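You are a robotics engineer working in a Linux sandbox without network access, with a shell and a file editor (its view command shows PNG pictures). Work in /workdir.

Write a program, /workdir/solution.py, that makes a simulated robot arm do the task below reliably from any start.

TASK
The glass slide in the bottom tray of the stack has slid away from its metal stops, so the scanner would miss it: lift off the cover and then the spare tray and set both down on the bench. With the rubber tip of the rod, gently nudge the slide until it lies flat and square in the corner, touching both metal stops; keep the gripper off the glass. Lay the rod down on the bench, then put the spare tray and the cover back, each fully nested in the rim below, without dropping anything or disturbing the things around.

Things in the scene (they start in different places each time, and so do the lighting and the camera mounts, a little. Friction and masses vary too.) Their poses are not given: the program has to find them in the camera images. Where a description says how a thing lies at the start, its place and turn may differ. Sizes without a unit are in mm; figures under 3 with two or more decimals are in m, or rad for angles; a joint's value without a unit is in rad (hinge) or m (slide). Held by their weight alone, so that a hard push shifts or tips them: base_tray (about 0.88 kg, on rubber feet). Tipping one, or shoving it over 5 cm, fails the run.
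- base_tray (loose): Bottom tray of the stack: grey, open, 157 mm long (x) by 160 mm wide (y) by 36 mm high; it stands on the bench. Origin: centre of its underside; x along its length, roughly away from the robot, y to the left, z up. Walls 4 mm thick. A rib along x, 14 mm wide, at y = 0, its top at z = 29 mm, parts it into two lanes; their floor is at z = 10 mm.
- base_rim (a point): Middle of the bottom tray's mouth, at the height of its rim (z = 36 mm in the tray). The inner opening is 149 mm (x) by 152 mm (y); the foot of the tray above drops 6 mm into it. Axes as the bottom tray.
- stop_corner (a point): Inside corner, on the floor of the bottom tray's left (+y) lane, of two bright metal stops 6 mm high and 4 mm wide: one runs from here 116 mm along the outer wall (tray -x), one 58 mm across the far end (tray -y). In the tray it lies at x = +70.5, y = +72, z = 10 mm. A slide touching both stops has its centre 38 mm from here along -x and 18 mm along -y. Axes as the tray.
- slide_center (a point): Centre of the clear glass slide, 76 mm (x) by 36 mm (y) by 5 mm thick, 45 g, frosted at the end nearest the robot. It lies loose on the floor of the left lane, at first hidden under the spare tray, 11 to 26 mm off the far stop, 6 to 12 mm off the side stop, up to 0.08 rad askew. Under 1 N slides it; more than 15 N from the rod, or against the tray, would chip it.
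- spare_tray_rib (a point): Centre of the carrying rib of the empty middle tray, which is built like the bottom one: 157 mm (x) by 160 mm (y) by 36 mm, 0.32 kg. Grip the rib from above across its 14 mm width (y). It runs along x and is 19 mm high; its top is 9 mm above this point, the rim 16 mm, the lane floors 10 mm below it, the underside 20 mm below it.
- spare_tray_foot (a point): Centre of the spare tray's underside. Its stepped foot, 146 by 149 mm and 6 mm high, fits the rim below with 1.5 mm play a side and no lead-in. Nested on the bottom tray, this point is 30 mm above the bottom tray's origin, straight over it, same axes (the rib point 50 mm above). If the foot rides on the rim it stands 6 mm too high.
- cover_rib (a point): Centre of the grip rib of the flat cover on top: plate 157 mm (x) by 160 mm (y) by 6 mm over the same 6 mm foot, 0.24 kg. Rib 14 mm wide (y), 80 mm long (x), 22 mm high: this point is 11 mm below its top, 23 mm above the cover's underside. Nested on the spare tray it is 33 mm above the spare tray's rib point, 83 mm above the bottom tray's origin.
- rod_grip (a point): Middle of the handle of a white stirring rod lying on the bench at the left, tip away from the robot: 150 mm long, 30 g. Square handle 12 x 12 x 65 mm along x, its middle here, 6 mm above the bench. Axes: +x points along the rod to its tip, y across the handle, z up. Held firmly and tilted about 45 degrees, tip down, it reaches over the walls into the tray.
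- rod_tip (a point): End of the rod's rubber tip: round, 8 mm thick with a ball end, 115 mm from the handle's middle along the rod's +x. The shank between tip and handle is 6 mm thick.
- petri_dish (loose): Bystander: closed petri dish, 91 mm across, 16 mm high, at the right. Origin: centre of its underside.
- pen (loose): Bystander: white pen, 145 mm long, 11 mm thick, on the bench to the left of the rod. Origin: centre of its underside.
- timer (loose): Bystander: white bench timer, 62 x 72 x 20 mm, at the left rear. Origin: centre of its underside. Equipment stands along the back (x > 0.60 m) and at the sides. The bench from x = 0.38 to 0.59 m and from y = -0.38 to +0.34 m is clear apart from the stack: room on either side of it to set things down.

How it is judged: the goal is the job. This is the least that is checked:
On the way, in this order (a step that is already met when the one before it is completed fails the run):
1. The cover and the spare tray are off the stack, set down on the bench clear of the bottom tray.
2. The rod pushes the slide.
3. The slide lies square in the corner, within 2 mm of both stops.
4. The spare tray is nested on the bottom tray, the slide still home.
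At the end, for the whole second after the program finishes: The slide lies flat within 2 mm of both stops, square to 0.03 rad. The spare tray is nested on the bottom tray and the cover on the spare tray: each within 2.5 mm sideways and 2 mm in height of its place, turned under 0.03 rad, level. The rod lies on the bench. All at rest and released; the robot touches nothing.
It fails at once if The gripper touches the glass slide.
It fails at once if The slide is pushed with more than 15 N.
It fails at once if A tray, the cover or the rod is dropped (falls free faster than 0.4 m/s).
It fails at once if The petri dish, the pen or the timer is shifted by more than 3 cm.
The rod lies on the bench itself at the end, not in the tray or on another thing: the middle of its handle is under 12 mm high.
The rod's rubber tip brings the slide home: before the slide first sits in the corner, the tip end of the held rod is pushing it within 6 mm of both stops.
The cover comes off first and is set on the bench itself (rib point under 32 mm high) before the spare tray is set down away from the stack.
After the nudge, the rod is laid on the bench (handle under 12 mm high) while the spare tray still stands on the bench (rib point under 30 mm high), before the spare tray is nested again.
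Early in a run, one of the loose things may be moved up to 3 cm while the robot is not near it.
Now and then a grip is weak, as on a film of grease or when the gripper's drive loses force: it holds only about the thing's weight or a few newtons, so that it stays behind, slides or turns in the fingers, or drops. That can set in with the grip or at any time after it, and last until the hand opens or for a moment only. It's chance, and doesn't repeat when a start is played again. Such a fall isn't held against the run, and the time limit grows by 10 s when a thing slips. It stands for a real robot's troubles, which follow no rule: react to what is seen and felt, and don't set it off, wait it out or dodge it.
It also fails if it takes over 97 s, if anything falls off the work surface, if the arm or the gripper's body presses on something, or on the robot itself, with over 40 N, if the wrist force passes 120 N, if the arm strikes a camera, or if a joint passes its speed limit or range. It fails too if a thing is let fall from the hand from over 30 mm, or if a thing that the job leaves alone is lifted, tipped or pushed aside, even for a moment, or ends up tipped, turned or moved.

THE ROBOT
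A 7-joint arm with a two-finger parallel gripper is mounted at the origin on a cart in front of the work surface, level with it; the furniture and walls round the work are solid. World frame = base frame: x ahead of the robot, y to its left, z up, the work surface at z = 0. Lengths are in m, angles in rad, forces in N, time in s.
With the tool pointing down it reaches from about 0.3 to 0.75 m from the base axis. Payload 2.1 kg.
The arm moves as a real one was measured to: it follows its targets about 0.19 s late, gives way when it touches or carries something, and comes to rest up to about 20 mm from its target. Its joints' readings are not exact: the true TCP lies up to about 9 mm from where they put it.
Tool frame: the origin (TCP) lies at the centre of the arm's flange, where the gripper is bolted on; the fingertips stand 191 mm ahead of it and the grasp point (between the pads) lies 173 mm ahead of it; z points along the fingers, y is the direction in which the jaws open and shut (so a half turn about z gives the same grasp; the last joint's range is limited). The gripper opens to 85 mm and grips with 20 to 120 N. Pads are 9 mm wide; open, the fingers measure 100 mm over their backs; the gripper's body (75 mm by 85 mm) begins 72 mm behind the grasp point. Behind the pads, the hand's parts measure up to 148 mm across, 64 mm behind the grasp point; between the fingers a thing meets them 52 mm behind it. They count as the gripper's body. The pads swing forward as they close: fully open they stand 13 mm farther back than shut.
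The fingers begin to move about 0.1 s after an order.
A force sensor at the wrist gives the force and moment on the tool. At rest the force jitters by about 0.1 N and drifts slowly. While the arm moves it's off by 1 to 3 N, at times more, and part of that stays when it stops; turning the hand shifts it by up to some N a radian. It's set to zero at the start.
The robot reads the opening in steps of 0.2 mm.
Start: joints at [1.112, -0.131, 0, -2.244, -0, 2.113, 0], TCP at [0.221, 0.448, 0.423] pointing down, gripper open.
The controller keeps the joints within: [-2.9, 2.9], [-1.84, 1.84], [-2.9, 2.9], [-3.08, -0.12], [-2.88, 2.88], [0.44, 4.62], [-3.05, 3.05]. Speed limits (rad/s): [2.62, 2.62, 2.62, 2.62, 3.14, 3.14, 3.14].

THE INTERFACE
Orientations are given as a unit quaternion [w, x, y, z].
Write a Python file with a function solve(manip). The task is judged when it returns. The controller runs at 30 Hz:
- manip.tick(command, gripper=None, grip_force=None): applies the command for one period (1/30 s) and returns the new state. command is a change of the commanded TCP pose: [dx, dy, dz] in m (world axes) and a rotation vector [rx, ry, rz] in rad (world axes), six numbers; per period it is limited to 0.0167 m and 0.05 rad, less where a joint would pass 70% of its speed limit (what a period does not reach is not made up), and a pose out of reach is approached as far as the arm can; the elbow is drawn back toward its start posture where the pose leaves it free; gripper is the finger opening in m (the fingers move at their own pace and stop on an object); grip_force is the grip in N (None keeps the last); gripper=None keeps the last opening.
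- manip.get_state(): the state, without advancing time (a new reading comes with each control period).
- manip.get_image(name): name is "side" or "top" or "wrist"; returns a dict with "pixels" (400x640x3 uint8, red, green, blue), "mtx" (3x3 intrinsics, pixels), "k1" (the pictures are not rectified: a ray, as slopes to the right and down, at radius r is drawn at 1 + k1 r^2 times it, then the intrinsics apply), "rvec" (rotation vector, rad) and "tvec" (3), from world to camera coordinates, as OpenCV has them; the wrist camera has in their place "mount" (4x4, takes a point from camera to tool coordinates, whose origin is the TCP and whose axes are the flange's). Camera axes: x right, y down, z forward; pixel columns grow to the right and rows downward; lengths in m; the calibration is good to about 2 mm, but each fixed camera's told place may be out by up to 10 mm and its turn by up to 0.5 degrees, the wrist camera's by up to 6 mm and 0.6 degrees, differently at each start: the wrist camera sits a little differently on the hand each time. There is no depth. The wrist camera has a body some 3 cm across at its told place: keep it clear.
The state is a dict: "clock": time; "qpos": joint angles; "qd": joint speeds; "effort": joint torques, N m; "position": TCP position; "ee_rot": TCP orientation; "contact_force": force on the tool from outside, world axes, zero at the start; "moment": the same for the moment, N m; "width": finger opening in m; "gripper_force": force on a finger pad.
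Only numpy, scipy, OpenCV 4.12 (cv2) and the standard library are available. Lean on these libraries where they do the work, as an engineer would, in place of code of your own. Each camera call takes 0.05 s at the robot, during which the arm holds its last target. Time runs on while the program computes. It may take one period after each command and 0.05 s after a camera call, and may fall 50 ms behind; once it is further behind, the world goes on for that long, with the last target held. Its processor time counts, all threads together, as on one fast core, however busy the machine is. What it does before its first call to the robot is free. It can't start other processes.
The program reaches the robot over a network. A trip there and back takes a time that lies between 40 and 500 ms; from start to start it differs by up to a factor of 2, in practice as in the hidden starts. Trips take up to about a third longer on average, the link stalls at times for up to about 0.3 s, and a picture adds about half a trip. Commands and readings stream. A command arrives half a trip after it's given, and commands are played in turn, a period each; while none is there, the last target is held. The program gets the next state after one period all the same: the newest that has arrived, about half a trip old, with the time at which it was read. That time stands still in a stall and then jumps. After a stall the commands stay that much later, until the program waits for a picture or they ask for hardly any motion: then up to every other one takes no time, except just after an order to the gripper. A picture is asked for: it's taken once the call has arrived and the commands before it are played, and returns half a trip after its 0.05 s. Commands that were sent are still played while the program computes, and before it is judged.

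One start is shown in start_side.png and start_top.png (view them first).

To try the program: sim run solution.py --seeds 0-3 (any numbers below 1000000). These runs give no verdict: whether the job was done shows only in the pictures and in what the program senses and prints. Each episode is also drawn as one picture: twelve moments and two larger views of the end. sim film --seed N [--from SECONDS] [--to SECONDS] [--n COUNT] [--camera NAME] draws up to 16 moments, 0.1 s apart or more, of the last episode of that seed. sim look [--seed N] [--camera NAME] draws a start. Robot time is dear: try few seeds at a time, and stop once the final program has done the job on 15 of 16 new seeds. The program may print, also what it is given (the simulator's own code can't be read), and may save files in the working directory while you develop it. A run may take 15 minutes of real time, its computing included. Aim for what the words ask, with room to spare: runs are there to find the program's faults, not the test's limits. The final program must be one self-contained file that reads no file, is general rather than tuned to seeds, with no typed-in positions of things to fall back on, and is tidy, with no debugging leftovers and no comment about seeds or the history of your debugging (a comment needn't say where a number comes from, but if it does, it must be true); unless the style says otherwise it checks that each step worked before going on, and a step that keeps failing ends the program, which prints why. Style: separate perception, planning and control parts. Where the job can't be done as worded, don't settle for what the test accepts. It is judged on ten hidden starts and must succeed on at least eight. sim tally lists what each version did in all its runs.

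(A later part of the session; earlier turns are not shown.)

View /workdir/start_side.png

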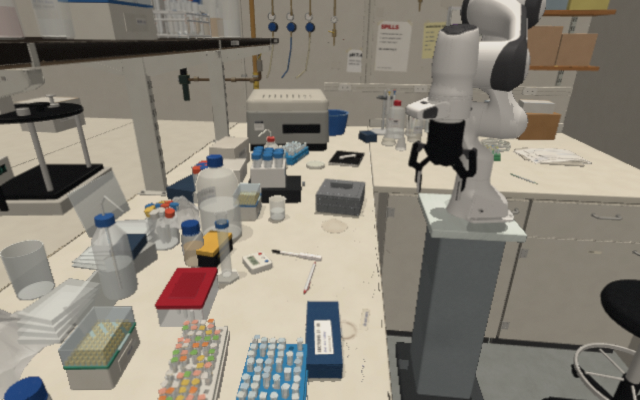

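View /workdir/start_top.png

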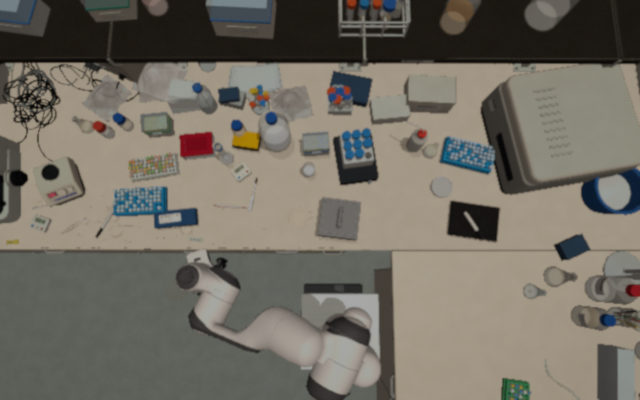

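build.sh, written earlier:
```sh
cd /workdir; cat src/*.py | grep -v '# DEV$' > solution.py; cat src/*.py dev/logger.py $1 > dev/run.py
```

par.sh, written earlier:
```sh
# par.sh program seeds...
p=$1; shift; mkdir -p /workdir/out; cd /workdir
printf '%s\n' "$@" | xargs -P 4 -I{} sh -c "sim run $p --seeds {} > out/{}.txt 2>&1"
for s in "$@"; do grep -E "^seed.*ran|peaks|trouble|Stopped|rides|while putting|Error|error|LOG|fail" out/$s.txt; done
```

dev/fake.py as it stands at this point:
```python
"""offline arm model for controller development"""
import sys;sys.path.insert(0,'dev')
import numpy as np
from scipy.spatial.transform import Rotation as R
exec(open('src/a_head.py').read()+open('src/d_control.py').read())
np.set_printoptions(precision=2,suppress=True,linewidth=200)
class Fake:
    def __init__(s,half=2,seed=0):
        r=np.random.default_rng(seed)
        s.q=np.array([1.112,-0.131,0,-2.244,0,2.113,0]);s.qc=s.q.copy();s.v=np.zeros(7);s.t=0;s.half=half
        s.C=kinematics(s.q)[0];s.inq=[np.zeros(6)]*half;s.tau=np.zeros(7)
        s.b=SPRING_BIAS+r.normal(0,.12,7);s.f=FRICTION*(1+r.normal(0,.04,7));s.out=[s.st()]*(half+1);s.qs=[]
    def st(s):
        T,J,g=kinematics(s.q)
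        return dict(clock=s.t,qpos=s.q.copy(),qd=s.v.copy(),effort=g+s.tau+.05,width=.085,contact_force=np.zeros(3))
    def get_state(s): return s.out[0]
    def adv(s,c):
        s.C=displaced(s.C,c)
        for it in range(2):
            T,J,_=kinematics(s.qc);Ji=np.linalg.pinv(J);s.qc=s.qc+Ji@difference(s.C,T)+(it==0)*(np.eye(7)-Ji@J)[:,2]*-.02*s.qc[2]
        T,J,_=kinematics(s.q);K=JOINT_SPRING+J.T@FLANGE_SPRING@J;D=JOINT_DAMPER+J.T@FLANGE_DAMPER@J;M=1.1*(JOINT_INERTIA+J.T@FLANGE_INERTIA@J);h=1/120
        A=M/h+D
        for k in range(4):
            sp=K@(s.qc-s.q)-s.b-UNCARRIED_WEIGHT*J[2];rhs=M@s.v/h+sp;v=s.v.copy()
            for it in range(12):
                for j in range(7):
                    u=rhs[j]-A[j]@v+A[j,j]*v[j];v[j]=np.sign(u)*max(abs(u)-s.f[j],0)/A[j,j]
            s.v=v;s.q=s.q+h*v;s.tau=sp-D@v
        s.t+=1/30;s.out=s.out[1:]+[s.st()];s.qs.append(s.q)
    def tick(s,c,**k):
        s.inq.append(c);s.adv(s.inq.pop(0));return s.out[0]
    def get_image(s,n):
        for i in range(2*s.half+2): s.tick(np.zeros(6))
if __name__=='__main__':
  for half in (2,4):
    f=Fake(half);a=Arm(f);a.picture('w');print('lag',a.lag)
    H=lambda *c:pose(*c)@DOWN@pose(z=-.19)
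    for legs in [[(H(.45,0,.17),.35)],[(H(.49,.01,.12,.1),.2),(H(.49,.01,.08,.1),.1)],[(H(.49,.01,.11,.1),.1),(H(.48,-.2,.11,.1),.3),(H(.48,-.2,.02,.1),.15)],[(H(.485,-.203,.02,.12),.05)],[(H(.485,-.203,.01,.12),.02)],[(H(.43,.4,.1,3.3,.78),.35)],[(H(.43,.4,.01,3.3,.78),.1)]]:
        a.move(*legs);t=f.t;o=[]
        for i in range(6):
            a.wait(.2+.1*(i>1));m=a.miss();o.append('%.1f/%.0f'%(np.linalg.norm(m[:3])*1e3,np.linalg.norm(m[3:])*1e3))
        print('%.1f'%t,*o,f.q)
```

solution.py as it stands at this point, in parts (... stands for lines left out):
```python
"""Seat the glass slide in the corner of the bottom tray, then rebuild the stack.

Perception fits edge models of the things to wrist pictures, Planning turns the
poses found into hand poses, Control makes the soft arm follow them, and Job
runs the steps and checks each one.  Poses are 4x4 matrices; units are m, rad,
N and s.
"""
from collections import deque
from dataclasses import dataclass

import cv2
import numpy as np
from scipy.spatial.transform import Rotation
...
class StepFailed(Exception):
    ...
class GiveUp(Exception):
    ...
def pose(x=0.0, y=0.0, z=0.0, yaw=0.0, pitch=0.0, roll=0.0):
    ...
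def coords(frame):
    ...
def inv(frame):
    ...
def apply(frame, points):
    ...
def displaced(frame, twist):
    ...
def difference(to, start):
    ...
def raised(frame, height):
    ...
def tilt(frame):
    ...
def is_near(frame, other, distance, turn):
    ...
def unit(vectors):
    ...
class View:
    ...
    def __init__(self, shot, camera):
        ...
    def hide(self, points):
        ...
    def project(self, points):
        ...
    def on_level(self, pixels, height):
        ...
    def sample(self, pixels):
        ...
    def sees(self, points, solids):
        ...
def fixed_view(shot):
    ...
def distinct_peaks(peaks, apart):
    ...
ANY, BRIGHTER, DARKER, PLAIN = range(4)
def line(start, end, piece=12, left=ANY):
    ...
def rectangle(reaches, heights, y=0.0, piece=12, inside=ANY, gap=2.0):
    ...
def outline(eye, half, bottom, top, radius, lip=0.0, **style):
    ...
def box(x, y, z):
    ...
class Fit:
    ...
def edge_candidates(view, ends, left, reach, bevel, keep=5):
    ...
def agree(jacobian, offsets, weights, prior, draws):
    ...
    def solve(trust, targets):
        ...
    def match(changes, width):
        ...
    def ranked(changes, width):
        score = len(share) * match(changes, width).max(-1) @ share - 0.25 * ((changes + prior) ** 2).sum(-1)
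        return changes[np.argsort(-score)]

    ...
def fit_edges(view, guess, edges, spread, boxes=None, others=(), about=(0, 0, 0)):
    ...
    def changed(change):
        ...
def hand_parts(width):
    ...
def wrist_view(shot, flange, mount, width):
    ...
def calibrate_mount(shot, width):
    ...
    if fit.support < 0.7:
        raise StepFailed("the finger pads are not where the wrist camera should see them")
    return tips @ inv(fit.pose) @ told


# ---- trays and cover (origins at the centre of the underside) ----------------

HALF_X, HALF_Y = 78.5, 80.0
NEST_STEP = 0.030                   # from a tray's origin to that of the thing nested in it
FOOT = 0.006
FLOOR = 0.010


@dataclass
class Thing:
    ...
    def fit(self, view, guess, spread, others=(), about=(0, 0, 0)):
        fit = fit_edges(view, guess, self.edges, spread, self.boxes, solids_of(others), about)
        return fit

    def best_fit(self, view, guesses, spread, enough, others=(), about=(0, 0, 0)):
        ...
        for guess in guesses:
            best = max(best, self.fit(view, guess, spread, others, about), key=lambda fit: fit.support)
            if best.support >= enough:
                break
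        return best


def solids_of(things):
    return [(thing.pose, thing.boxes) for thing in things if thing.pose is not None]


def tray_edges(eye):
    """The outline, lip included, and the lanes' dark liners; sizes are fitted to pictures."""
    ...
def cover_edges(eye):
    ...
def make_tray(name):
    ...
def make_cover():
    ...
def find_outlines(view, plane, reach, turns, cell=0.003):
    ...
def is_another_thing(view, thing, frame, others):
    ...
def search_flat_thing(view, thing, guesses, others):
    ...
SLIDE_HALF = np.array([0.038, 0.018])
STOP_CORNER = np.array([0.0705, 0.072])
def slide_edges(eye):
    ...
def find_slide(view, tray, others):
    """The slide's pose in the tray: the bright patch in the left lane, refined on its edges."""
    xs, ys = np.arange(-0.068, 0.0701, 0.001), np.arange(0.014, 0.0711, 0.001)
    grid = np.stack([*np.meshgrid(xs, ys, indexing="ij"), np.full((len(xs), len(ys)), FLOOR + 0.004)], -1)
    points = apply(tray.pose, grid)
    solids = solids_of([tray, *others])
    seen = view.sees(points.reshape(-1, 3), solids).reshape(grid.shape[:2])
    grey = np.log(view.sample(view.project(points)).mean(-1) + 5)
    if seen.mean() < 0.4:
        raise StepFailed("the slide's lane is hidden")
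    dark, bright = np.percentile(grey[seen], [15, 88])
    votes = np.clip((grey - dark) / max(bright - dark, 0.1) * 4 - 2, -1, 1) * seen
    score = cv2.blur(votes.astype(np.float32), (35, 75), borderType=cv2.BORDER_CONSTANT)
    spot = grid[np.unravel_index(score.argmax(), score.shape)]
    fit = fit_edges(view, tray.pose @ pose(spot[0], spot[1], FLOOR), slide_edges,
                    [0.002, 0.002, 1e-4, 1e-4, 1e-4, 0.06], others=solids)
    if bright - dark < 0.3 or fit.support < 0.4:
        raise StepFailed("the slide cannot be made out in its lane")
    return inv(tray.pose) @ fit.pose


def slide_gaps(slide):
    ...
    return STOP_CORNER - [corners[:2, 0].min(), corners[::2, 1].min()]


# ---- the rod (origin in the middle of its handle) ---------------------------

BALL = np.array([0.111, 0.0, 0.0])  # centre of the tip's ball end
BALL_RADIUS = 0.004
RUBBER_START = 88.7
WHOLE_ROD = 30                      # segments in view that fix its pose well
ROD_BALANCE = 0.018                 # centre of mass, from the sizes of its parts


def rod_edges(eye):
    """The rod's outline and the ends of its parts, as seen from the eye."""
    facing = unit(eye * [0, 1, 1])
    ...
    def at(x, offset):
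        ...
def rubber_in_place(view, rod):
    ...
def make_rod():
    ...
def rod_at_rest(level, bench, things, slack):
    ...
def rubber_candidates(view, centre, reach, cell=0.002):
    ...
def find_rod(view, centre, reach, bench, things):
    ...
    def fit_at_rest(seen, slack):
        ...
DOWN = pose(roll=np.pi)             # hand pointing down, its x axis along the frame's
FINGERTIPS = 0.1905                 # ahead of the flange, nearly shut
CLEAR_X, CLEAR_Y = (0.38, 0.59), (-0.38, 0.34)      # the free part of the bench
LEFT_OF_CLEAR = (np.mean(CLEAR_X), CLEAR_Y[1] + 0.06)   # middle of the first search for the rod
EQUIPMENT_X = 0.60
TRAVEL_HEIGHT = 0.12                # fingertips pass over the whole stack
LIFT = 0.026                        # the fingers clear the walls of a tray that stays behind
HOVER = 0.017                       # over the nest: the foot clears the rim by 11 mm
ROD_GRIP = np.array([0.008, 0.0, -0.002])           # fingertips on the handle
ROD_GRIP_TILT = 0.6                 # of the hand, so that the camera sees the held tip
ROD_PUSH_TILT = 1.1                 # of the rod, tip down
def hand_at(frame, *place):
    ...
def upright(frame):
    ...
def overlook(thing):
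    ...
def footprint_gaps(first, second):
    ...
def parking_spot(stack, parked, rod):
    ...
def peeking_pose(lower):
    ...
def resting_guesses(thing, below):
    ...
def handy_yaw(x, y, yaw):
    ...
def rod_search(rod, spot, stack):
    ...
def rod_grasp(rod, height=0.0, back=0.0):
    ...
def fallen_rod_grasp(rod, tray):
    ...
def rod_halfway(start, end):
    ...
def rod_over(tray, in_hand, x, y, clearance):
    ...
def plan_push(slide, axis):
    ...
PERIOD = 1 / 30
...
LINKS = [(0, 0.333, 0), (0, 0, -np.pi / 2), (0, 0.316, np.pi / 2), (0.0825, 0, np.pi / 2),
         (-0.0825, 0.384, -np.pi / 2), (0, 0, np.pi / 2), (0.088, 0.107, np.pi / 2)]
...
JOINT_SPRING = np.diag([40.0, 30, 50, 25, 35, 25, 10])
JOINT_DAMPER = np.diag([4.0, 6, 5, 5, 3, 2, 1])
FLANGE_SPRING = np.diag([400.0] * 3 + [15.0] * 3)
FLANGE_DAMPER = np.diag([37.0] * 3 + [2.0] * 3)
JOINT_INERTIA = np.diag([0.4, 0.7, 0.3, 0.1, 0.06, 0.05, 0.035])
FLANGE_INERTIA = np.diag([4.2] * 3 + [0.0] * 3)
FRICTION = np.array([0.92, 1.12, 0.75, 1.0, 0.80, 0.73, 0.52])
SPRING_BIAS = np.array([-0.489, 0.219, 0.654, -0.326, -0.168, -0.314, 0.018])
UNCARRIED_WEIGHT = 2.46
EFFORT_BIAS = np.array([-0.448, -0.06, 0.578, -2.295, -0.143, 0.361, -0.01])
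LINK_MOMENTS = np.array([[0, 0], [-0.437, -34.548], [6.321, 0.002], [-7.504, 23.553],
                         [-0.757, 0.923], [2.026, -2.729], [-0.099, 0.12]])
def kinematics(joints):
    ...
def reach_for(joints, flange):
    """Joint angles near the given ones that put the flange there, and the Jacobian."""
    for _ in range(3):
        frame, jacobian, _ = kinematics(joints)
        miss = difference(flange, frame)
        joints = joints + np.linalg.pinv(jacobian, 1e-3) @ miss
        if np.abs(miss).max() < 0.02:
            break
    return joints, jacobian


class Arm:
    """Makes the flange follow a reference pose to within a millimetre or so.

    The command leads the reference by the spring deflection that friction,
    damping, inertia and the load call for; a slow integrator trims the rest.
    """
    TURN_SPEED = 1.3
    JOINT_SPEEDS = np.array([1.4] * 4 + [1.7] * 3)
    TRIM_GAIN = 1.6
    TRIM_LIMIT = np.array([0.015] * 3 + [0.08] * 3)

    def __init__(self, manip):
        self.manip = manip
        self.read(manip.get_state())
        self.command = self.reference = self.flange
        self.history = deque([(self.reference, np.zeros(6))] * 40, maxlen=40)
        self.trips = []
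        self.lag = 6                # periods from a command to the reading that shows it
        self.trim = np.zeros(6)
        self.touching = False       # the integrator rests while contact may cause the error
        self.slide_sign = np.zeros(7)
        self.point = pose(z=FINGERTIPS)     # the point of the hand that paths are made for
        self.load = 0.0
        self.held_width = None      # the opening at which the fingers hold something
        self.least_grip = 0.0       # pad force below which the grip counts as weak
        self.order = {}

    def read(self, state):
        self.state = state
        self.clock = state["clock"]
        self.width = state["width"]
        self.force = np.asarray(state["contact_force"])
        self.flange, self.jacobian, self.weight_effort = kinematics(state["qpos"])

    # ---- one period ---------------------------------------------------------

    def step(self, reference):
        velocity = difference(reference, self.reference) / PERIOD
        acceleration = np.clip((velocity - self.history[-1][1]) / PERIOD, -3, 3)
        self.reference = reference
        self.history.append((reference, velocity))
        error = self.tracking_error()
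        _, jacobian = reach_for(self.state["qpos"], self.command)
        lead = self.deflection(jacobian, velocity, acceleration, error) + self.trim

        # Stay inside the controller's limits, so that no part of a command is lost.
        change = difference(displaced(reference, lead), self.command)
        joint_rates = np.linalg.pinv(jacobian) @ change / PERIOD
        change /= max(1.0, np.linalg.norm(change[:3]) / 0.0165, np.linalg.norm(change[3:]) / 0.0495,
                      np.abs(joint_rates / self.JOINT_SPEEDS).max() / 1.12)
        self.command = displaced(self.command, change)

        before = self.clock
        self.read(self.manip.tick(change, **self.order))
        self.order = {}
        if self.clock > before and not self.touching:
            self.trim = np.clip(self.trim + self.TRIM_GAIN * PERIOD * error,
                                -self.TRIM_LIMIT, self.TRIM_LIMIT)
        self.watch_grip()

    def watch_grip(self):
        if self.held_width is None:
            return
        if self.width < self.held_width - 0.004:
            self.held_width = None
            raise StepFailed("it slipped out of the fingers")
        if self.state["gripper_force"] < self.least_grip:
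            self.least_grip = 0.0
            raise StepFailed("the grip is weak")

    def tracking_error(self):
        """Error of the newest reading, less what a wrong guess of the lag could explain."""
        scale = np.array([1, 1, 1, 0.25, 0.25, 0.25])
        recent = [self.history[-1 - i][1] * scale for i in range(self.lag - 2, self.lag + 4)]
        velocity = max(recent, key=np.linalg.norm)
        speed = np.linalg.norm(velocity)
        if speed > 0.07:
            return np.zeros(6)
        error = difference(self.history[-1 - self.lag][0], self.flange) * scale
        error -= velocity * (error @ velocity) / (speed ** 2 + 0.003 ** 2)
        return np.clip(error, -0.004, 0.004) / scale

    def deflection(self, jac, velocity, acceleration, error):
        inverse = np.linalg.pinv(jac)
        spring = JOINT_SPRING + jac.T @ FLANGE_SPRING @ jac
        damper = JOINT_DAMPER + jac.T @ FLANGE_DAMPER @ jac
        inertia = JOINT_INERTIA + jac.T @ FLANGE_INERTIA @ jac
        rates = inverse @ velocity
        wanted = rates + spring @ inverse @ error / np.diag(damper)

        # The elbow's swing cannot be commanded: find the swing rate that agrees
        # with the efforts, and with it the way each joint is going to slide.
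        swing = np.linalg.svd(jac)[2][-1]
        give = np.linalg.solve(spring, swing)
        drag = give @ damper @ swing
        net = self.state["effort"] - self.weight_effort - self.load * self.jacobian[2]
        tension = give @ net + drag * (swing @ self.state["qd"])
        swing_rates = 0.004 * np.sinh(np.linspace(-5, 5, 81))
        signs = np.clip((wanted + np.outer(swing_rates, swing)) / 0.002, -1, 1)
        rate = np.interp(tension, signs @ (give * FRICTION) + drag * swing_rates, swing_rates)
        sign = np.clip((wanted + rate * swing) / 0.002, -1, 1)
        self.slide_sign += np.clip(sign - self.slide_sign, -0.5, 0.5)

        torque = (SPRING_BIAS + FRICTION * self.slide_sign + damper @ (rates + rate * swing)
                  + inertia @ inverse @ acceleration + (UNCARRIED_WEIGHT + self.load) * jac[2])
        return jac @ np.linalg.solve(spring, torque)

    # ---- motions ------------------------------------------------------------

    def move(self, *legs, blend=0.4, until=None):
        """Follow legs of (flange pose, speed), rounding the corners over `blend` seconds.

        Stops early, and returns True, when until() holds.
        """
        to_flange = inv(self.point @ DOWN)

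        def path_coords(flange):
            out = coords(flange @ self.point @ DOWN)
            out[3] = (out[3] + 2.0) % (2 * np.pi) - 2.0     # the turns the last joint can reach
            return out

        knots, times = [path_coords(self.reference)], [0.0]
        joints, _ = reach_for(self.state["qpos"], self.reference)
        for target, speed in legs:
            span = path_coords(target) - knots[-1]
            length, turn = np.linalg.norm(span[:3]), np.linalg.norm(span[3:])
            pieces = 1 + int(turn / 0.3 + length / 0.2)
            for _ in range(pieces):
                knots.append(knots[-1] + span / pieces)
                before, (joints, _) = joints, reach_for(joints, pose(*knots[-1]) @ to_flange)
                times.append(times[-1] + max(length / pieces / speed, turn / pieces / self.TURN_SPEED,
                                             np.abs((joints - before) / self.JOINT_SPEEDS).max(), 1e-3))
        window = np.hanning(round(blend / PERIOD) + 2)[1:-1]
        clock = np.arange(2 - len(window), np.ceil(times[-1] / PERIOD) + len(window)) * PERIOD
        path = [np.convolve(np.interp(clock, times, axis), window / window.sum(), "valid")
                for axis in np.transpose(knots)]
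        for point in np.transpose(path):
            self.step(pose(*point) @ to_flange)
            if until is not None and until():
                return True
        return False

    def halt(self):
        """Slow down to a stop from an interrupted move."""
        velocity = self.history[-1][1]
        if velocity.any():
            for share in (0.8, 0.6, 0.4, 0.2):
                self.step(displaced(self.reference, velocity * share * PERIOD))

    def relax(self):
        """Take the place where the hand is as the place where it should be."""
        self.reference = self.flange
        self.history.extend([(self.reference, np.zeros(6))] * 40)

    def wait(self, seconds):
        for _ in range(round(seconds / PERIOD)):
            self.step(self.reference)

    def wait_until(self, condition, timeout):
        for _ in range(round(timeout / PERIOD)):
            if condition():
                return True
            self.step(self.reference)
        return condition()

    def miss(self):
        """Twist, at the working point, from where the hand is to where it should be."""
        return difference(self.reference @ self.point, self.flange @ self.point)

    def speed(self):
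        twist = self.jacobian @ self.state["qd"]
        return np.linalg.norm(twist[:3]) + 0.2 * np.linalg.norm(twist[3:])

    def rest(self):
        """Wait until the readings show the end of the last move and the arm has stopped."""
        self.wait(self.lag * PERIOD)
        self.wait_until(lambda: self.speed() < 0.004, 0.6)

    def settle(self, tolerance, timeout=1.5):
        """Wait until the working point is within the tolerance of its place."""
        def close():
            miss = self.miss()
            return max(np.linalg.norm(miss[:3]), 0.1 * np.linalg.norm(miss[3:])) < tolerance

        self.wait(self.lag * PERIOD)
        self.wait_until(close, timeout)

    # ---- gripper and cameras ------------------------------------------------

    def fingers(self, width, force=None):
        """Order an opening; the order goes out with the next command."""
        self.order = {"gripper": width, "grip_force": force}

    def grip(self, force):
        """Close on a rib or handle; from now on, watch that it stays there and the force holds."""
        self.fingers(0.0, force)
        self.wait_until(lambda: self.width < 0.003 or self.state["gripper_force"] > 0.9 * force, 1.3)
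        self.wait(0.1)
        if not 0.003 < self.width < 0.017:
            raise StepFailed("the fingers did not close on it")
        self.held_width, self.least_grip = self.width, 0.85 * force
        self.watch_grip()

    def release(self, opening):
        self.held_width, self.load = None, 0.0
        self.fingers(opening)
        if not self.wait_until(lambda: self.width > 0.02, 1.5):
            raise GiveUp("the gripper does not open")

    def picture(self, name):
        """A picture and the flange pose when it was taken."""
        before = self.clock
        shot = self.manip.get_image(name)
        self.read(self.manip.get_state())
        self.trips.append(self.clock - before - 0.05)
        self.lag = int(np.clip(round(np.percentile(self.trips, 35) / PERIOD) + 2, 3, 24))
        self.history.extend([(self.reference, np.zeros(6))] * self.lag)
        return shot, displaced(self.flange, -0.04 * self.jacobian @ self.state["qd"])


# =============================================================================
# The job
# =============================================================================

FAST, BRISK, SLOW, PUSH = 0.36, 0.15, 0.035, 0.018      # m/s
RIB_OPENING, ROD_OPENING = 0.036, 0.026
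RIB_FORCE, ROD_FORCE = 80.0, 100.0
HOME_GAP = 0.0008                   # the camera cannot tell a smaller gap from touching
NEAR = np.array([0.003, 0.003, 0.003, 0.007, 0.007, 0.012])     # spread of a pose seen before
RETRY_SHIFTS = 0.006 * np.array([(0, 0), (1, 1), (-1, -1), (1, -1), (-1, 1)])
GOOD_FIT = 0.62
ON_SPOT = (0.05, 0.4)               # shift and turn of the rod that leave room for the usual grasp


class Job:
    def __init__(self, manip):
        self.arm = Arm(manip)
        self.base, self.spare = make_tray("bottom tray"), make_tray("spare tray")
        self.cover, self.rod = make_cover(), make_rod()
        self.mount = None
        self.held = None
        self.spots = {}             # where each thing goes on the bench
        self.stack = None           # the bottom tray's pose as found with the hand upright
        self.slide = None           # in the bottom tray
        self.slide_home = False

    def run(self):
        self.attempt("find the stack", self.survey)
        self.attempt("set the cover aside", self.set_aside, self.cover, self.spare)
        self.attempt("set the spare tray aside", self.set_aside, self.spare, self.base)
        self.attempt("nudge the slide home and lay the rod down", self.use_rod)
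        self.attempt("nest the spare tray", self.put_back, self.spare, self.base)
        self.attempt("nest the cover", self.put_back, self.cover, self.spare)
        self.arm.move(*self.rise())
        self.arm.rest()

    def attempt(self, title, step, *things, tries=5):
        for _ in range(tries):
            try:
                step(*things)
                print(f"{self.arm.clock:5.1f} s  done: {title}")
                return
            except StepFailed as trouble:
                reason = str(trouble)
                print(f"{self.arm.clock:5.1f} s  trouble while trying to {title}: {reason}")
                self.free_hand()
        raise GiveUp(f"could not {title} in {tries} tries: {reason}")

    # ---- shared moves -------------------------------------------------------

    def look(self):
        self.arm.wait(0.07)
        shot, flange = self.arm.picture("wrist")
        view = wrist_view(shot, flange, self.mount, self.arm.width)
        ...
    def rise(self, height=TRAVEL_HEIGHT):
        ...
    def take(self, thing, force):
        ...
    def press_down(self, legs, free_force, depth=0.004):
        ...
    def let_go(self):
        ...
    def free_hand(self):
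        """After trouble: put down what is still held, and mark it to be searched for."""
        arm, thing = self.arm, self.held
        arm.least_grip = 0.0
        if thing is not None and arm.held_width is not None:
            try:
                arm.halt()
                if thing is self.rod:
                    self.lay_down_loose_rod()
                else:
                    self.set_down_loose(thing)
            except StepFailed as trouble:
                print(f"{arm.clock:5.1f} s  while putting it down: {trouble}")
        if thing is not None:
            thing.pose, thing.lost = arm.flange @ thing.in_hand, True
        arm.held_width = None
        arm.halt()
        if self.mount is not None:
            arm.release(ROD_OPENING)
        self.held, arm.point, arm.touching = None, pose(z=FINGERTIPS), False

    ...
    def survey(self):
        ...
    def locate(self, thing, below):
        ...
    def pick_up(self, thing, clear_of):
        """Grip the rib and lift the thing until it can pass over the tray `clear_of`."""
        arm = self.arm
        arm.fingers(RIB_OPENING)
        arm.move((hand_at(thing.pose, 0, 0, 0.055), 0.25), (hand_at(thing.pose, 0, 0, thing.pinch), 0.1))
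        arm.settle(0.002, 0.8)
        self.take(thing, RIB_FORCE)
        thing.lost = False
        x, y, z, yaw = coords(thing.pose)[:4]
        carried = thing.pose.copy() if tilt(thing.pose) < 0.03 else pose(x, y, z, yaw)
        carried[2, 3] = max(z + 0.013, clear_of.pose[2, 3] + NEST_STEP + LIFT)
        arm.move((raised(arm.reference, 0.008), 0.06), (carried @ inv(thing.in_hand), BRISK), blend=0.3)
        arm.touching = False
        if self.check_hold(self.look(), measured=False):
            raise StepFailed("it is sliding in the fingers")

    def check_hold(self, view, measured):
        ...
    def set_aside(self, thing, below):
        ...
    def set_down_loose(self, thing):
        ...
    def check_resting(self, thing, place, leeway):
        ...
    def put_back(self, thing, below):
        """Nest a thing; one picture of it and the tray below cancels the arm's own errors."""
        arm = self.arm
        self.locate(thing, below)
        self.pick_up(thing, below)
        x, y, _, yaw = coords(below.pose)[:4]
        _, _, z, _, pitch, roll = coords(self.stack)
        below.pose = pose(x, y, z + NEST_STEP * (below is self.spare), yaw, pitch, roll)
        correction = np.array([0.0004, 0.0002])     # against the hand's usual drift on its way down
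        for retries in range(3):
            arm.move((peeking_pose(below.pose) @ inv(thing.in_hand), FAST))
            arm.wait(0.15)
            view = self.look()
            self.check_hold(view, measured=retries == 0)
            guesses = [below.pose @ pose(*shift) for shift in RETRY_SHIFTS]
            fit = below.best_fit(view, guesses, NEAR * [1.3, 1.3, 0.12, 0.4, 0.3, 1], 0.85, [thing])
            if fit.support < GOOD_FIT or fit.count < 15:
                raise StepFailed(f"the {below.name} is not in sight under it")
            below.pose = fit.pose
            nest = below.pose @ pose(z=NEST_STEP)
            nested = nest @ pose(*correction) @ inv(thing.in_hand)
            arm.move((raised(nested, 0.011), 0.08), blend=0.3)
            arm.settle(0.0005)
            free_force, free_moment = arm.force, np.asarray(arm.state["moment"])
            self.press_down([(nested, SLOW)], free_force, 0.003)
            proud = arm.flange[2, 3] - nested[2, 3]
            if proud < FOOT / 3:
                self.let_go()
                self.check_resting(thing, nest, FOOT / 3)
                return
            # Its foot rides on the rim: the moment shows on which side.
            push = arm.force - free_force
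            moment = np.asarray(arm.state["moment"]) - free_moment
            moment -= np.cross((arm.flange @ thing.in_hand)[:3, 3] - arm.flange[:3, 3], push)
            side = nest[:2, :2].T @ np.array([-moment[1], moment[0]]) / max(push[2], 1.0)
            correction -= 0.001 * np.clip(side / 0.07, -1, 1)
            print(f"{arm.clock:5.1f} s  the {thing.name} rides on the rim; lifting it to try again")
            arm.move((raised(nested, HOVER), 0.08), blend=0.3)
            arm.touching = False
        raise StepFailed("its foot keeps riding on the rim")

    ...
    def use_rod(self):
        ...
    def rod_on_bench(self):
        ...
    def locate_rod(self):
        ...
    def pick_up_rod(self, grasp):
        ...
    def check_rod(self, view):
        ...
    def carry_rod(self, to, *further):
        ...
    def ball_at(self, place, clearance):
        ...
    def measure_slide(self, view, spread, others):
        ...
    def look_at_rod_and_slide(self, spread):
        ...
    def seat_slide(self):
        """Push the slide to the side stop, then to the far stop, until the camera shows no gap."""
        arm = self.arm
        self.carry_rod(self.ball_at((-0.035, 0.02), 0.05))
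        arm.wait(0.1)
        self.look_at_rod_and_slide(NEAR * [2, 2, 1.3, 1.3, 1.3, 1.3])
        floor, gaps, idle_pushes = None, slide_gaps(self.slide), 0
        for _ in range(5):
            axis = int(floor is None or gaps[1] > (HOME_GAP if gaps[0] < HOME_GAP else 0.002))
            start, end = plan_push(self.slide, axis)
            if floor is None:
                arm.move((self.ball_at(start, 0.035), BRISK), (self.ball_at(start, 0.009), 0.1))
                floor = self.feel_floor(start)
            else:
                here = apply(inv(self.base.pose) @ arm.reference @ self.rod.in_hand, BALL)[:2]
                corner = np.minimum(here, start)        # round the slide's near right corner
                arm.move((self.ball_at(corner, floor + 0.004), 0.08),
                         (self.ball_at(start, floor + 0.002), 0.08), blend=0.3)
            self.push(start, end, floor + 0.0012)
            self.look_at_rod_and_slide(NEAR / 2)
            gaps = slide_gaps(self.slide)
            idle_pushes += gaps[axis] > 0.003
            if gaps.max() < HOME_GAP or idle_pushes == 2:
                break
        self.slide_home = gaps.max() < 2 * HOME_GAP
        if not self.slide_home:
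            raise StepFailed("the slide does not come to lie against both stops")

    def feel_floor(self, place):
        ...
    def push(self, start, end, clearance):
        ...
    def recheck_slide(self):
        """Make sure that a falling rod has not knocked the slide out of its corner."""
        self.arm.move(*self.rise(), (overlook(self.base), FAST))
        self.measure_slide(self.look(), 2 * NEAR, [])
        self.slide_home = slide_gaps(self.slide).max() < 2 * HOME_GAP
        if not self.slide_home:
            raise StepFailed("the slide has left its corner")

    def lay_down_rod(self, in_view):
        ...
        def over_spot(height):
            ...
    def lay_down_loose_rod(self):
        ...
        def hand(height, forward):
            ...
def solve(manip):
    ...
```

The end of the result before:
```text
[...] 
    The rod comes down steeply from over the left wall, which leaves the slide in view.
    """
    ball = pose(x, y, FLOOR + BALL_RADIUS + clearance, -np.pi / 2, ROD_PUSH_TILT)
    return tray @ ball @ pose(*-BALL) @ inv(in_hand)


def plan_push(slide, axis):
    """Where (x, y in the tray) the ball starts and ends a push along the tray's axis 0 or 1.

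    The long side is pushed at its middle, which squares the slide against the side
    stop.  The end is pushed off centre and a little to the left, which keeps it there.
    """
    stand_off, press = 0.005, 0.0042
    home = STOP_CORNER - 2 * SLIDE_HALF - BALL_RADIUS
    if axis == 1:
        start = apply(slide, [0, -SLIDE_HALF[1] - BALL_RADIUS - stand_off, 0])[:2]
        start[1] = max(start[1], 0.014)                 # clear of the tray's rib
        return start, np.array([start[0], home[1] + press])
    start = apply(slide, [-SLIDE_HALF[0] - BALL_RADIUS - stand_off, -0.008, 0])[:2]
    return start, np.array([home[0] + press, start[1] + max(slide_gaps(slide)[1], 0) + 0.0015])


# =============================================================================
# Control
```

```bash
cd /workdir && python3 - <<'E'
exec(open('dev/ed.py').read())
edit('src/b_perc2.py',[(("        fit = fit_edges(view, guess, self.edges","def solids_of"),'''        return fit_edges(view, guess, self.edges, spread, self.boxes, solids_of(others), about)

    def best_fit(self, view, guesses, spread, enough, others):
        """Fit from one guess after another until the support is enough; the best fit."""
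        best = Fit(None, 0.0, 0)
        for guess in guesses:
            best = max(best, self.fit(view, guess, spread, others), key=lambda fit: fit.support)
            if best.support >= enough:
                break
        return best


'''),
("HALF_X, HALF_Y = 78.5, 80.0\n","HALF_X, HALF_Y = 78.5, 80.0         # mm\n"),
("RUBBER_START = 88.7\n","RUBBER_START = 88.7                 # mm\n"),
('''    xs, ys = np.arange(-0.068, 0.0701, 0.001), np.arange(0.014, 0.0711, 0.001)
    grid = np.stack([*np.meshgrid(xs, ys, indexing="ij"), np.full((len(xs), len(ys)), FLOOR + 0.004)], -1)
''','''    xs, ys = np.mgrid[-68:71, 14:72] / 1000
    grid = np.stack([xs, ys, np.full(xs.shape, FLOOR + 0.004)], -1)
''')])
edit('src/b_perc.py',[('''        score = len(share) * match(changes, width).max(-1) @ share - 0.25 * ((changes + prior) ** 2).sum(-1)
        return changes[np.argsort(-score)]
''','''        score = len(share) * match(changes, width).max(-1) @ share
        return changes[np.argsort(0.25 * ((changes + prior) ** 2).sum(-1) - score)]
''')])
edit('src/a_head.py',[("""units are m, rad,
N and s.""","""units are m, rad,
N and s, except that the edge models and boxes are drawn up in mm.""")])
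edit('src/e_job.py',[('''        arm.move((hand_at(thing.pose, 0, 0, 0.055), 0.25), (hand_at(thing.pose, 0, 0, thing.pinch), 0.1))
''','''        arm.move((hand_at(thing.pose, 0, 0, 0.055), 0.25),
                 (hand_at(thing.pose, 0, 0, thing.pinch), 0.1))
'''),
('''                step(*things)
                print(f"{self.arm.clock:5.1f} s  done: {title}")
''','''                step(*things)
                self.say(f"done: {title}")
'''),
('''print(f"{self.arm.clock:5.1f} s  trouble while''','''self.say(f"trouble while'''),
('''print(f"{arm.clock:5.1f} s  while putting''','''self.say(f"while putting'''),
('''print(f"{arm.clock:5.1f} s  the {thing.name} rides''','''self.say(f"the {thing.name} rides'''),
('''    # ---- shared moves''','''    def say(self, text):
        print(f"{self.arm.clock:5.1f} s  {text}")

    # ---- shared moves'''),
('''        self.slide_home = gaps.max() < 2 * HOME_GAP
        if not self.slide_home:
            raise StepFailed("the slide does not come to lie against both stops")
''','''        self.check_slide_home()

    def check_slide_home(self):
        far, side = gaps = slide_gaps(self.slide)
        self.say(f"the slide is {1000 * far:.1f} mm off the far stop, {1000 * side:.1f} mm off the side stop")
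        self.slide_home = gaps.max() < 2 * HOME_GAP
        if not self.slide_home:
            raise StepFailed("the slide does not lie against both stops")
'''.replace('''        far, side = gaps = slide_gaps(self.slide)
        self.say(f"the slide is {1000 * far:.1f} mm off the far stop, {1000 * side:.1f} mm off the side stop")
''','''        gaps = slide_gaps(self.slide)
        self.say("gaps to the far and the side stop: {:.1f} and {:.1f} mm".format(*1000 * gaps))
''')),
('''        self.slide_home = slide_gaps(self.slide).max() < 2 * HOME_GAP
        if not self.slide_home:
            raise StepFailed("the slide has left its corner")
''','''        self.check_slide_home()
'''),
])
s=open('dev/logger.py').read()
s+='''_tf=Thing.fit
def _fit(self,*a,**k):
    f=_tf(self,*a,**k);note(self.name,f.pose,f.support,f.count);return f
Thing.fit=_fit
'''
open('dev/logger.py','w').write(s)
E
sh dev/build.sh; python3 -c "import ast;ast.parse(open('/workdir/solution.py').read())"; md5sum solution.py; sh dev/par.sh solution.py 100 101 102 103; for s in 100 101 102 103; do grep -E "gaps|done: nest the cover|drawn" out/$s.txt; done
```

```text
cc4da803f5e8bab2b621366bcc80a4c4  solution.py
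seed 100: ran (62.77 s, 0.62 s of it while the program computed)
  peaks (forces smoothed over 0.04 s; joint_speed as a share of its limit): {'wrist_N': 7.98, 'joint_speed': 0.56}
seed 101: ran (61.31 s, 0.64 s of it while the program computed)
  peaks (forces smoothed over 0.04 s; joint_speed as a share of its limit): {'wrist_N': 9.55, 'joint_speed': 0.57}
seed 102: ran (63.98 s, 0.66 s of it while the program computed)
  peaks (forces smoothed over 0.04 s; joint_speed as a share of its limit): {'wrist_N': 9.85, 'joint_speed': 0.56}
seed 103: ran (61.43 s, 0.84 s of it while the program computed)
  peaks (forces smoothed over 0.04 s; joint_speed as a share of its limit): {'wrist_N': 8.34, 'joint_speed': 0.57}
     34.9 s  gaps to the far and the side stop: -1.3 and -0.3 mm
     60.6 s  done: nest the cover
seed 100 drawn, picture: /workdir/pics/film_36_100.png
     35.3 s  gaps to the far and the side stop: -0.3 and 0.1 mm
     59.2 s  done: nest the cover
seed 101 drawn, picture: /workdir/pics/film_37_101.png
     36.1 s  gaps to the far and the side stop: -1.3 and -0.5 mm
     61.8 s  done: nest the cover
seed 102 drawn, picture: /workdir/pics/film_39_102.png
     34.7 s  gaps to the far and the side stop: -0.3 and -0.1 mm
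     59.3 s  done: nest the cover
seed 103 drawn, picture: /workdir/pics/film_38_103.png
```

View /workdir/pics/film_36_100.png

```bash
cd /workdir && sh dev/par.sh solution.py 104 105 106 107; for s in 104 105 106 107; do grep -E "gaps|done: nest the cover|drawn" out/$s.txt; done
```

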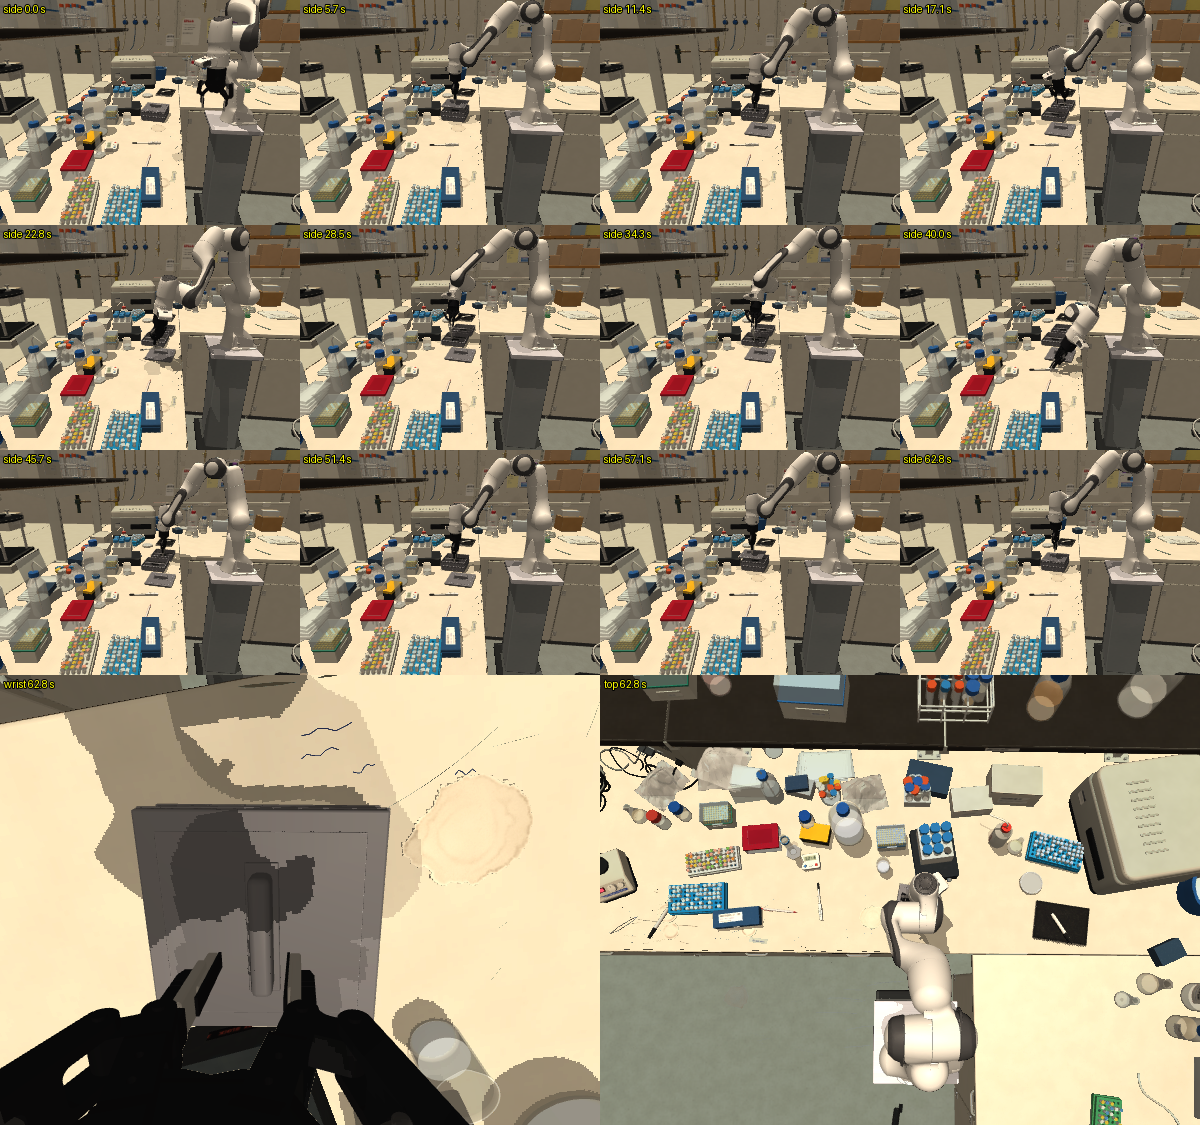

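```text
seed 104: ran (63.12 s, 0.62 s of it while the program computed)
  peaks (forces smoothed over 0.04 s; joint_speed as a share of its limit): {'wrist_N': 9.22, 'joint_speed': 0.57}
seed 105: ran (62.53 s, 0.8 s of it while the program computed)
  peaks (forces smoothed over 0.04 s; joint_speed as a share of its limit): {'wrist_N': 9.86, 'joint_speed': 0.57}
seed 106: ran (66.33 s, 0.62 s of it while the program computed)
  peaks (forces smoothed over 0.04 s; joint_speed as a share of its limit): {'wrist_N': 8.74, 'joint_speed': 0.56}
seed 107: ran (64.39 s, 0.87 s of it while the program computed)
  peaks (forces smoothed over 0.04 s; joint_speed as a share of its limit): {'wrist_N': 6.56, 'joint_speed': 0.57}
     35.8 s  gaps to the far and the side stop: -0.6 and -0.0 mm
     61.0 s  done: nest the cover
seed 104 drawn, picture: /workdir/pics/film_42_104.png
     35.5 s  gaps to the far and the side stop: -0.5 and -0.1 mm
     60.4 s  done: nest the cover
seed 105 drawn, picture: /workdir/pics/film_40_105.png
     37.2 s  gaps to the far and the side stop: -1.2 and -0.4 mm
     64.0 s  done: nest the cover
seed 106 drawn, picture: /workdir/pics/film_43_106.png
     35.7 s  gaps to the far and the side stop: -1.1 and -0.2 mm
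     62.3 s  done: nest the cover
seed 107 drawn, picture: /workdir/pics/film_41_107.png
```

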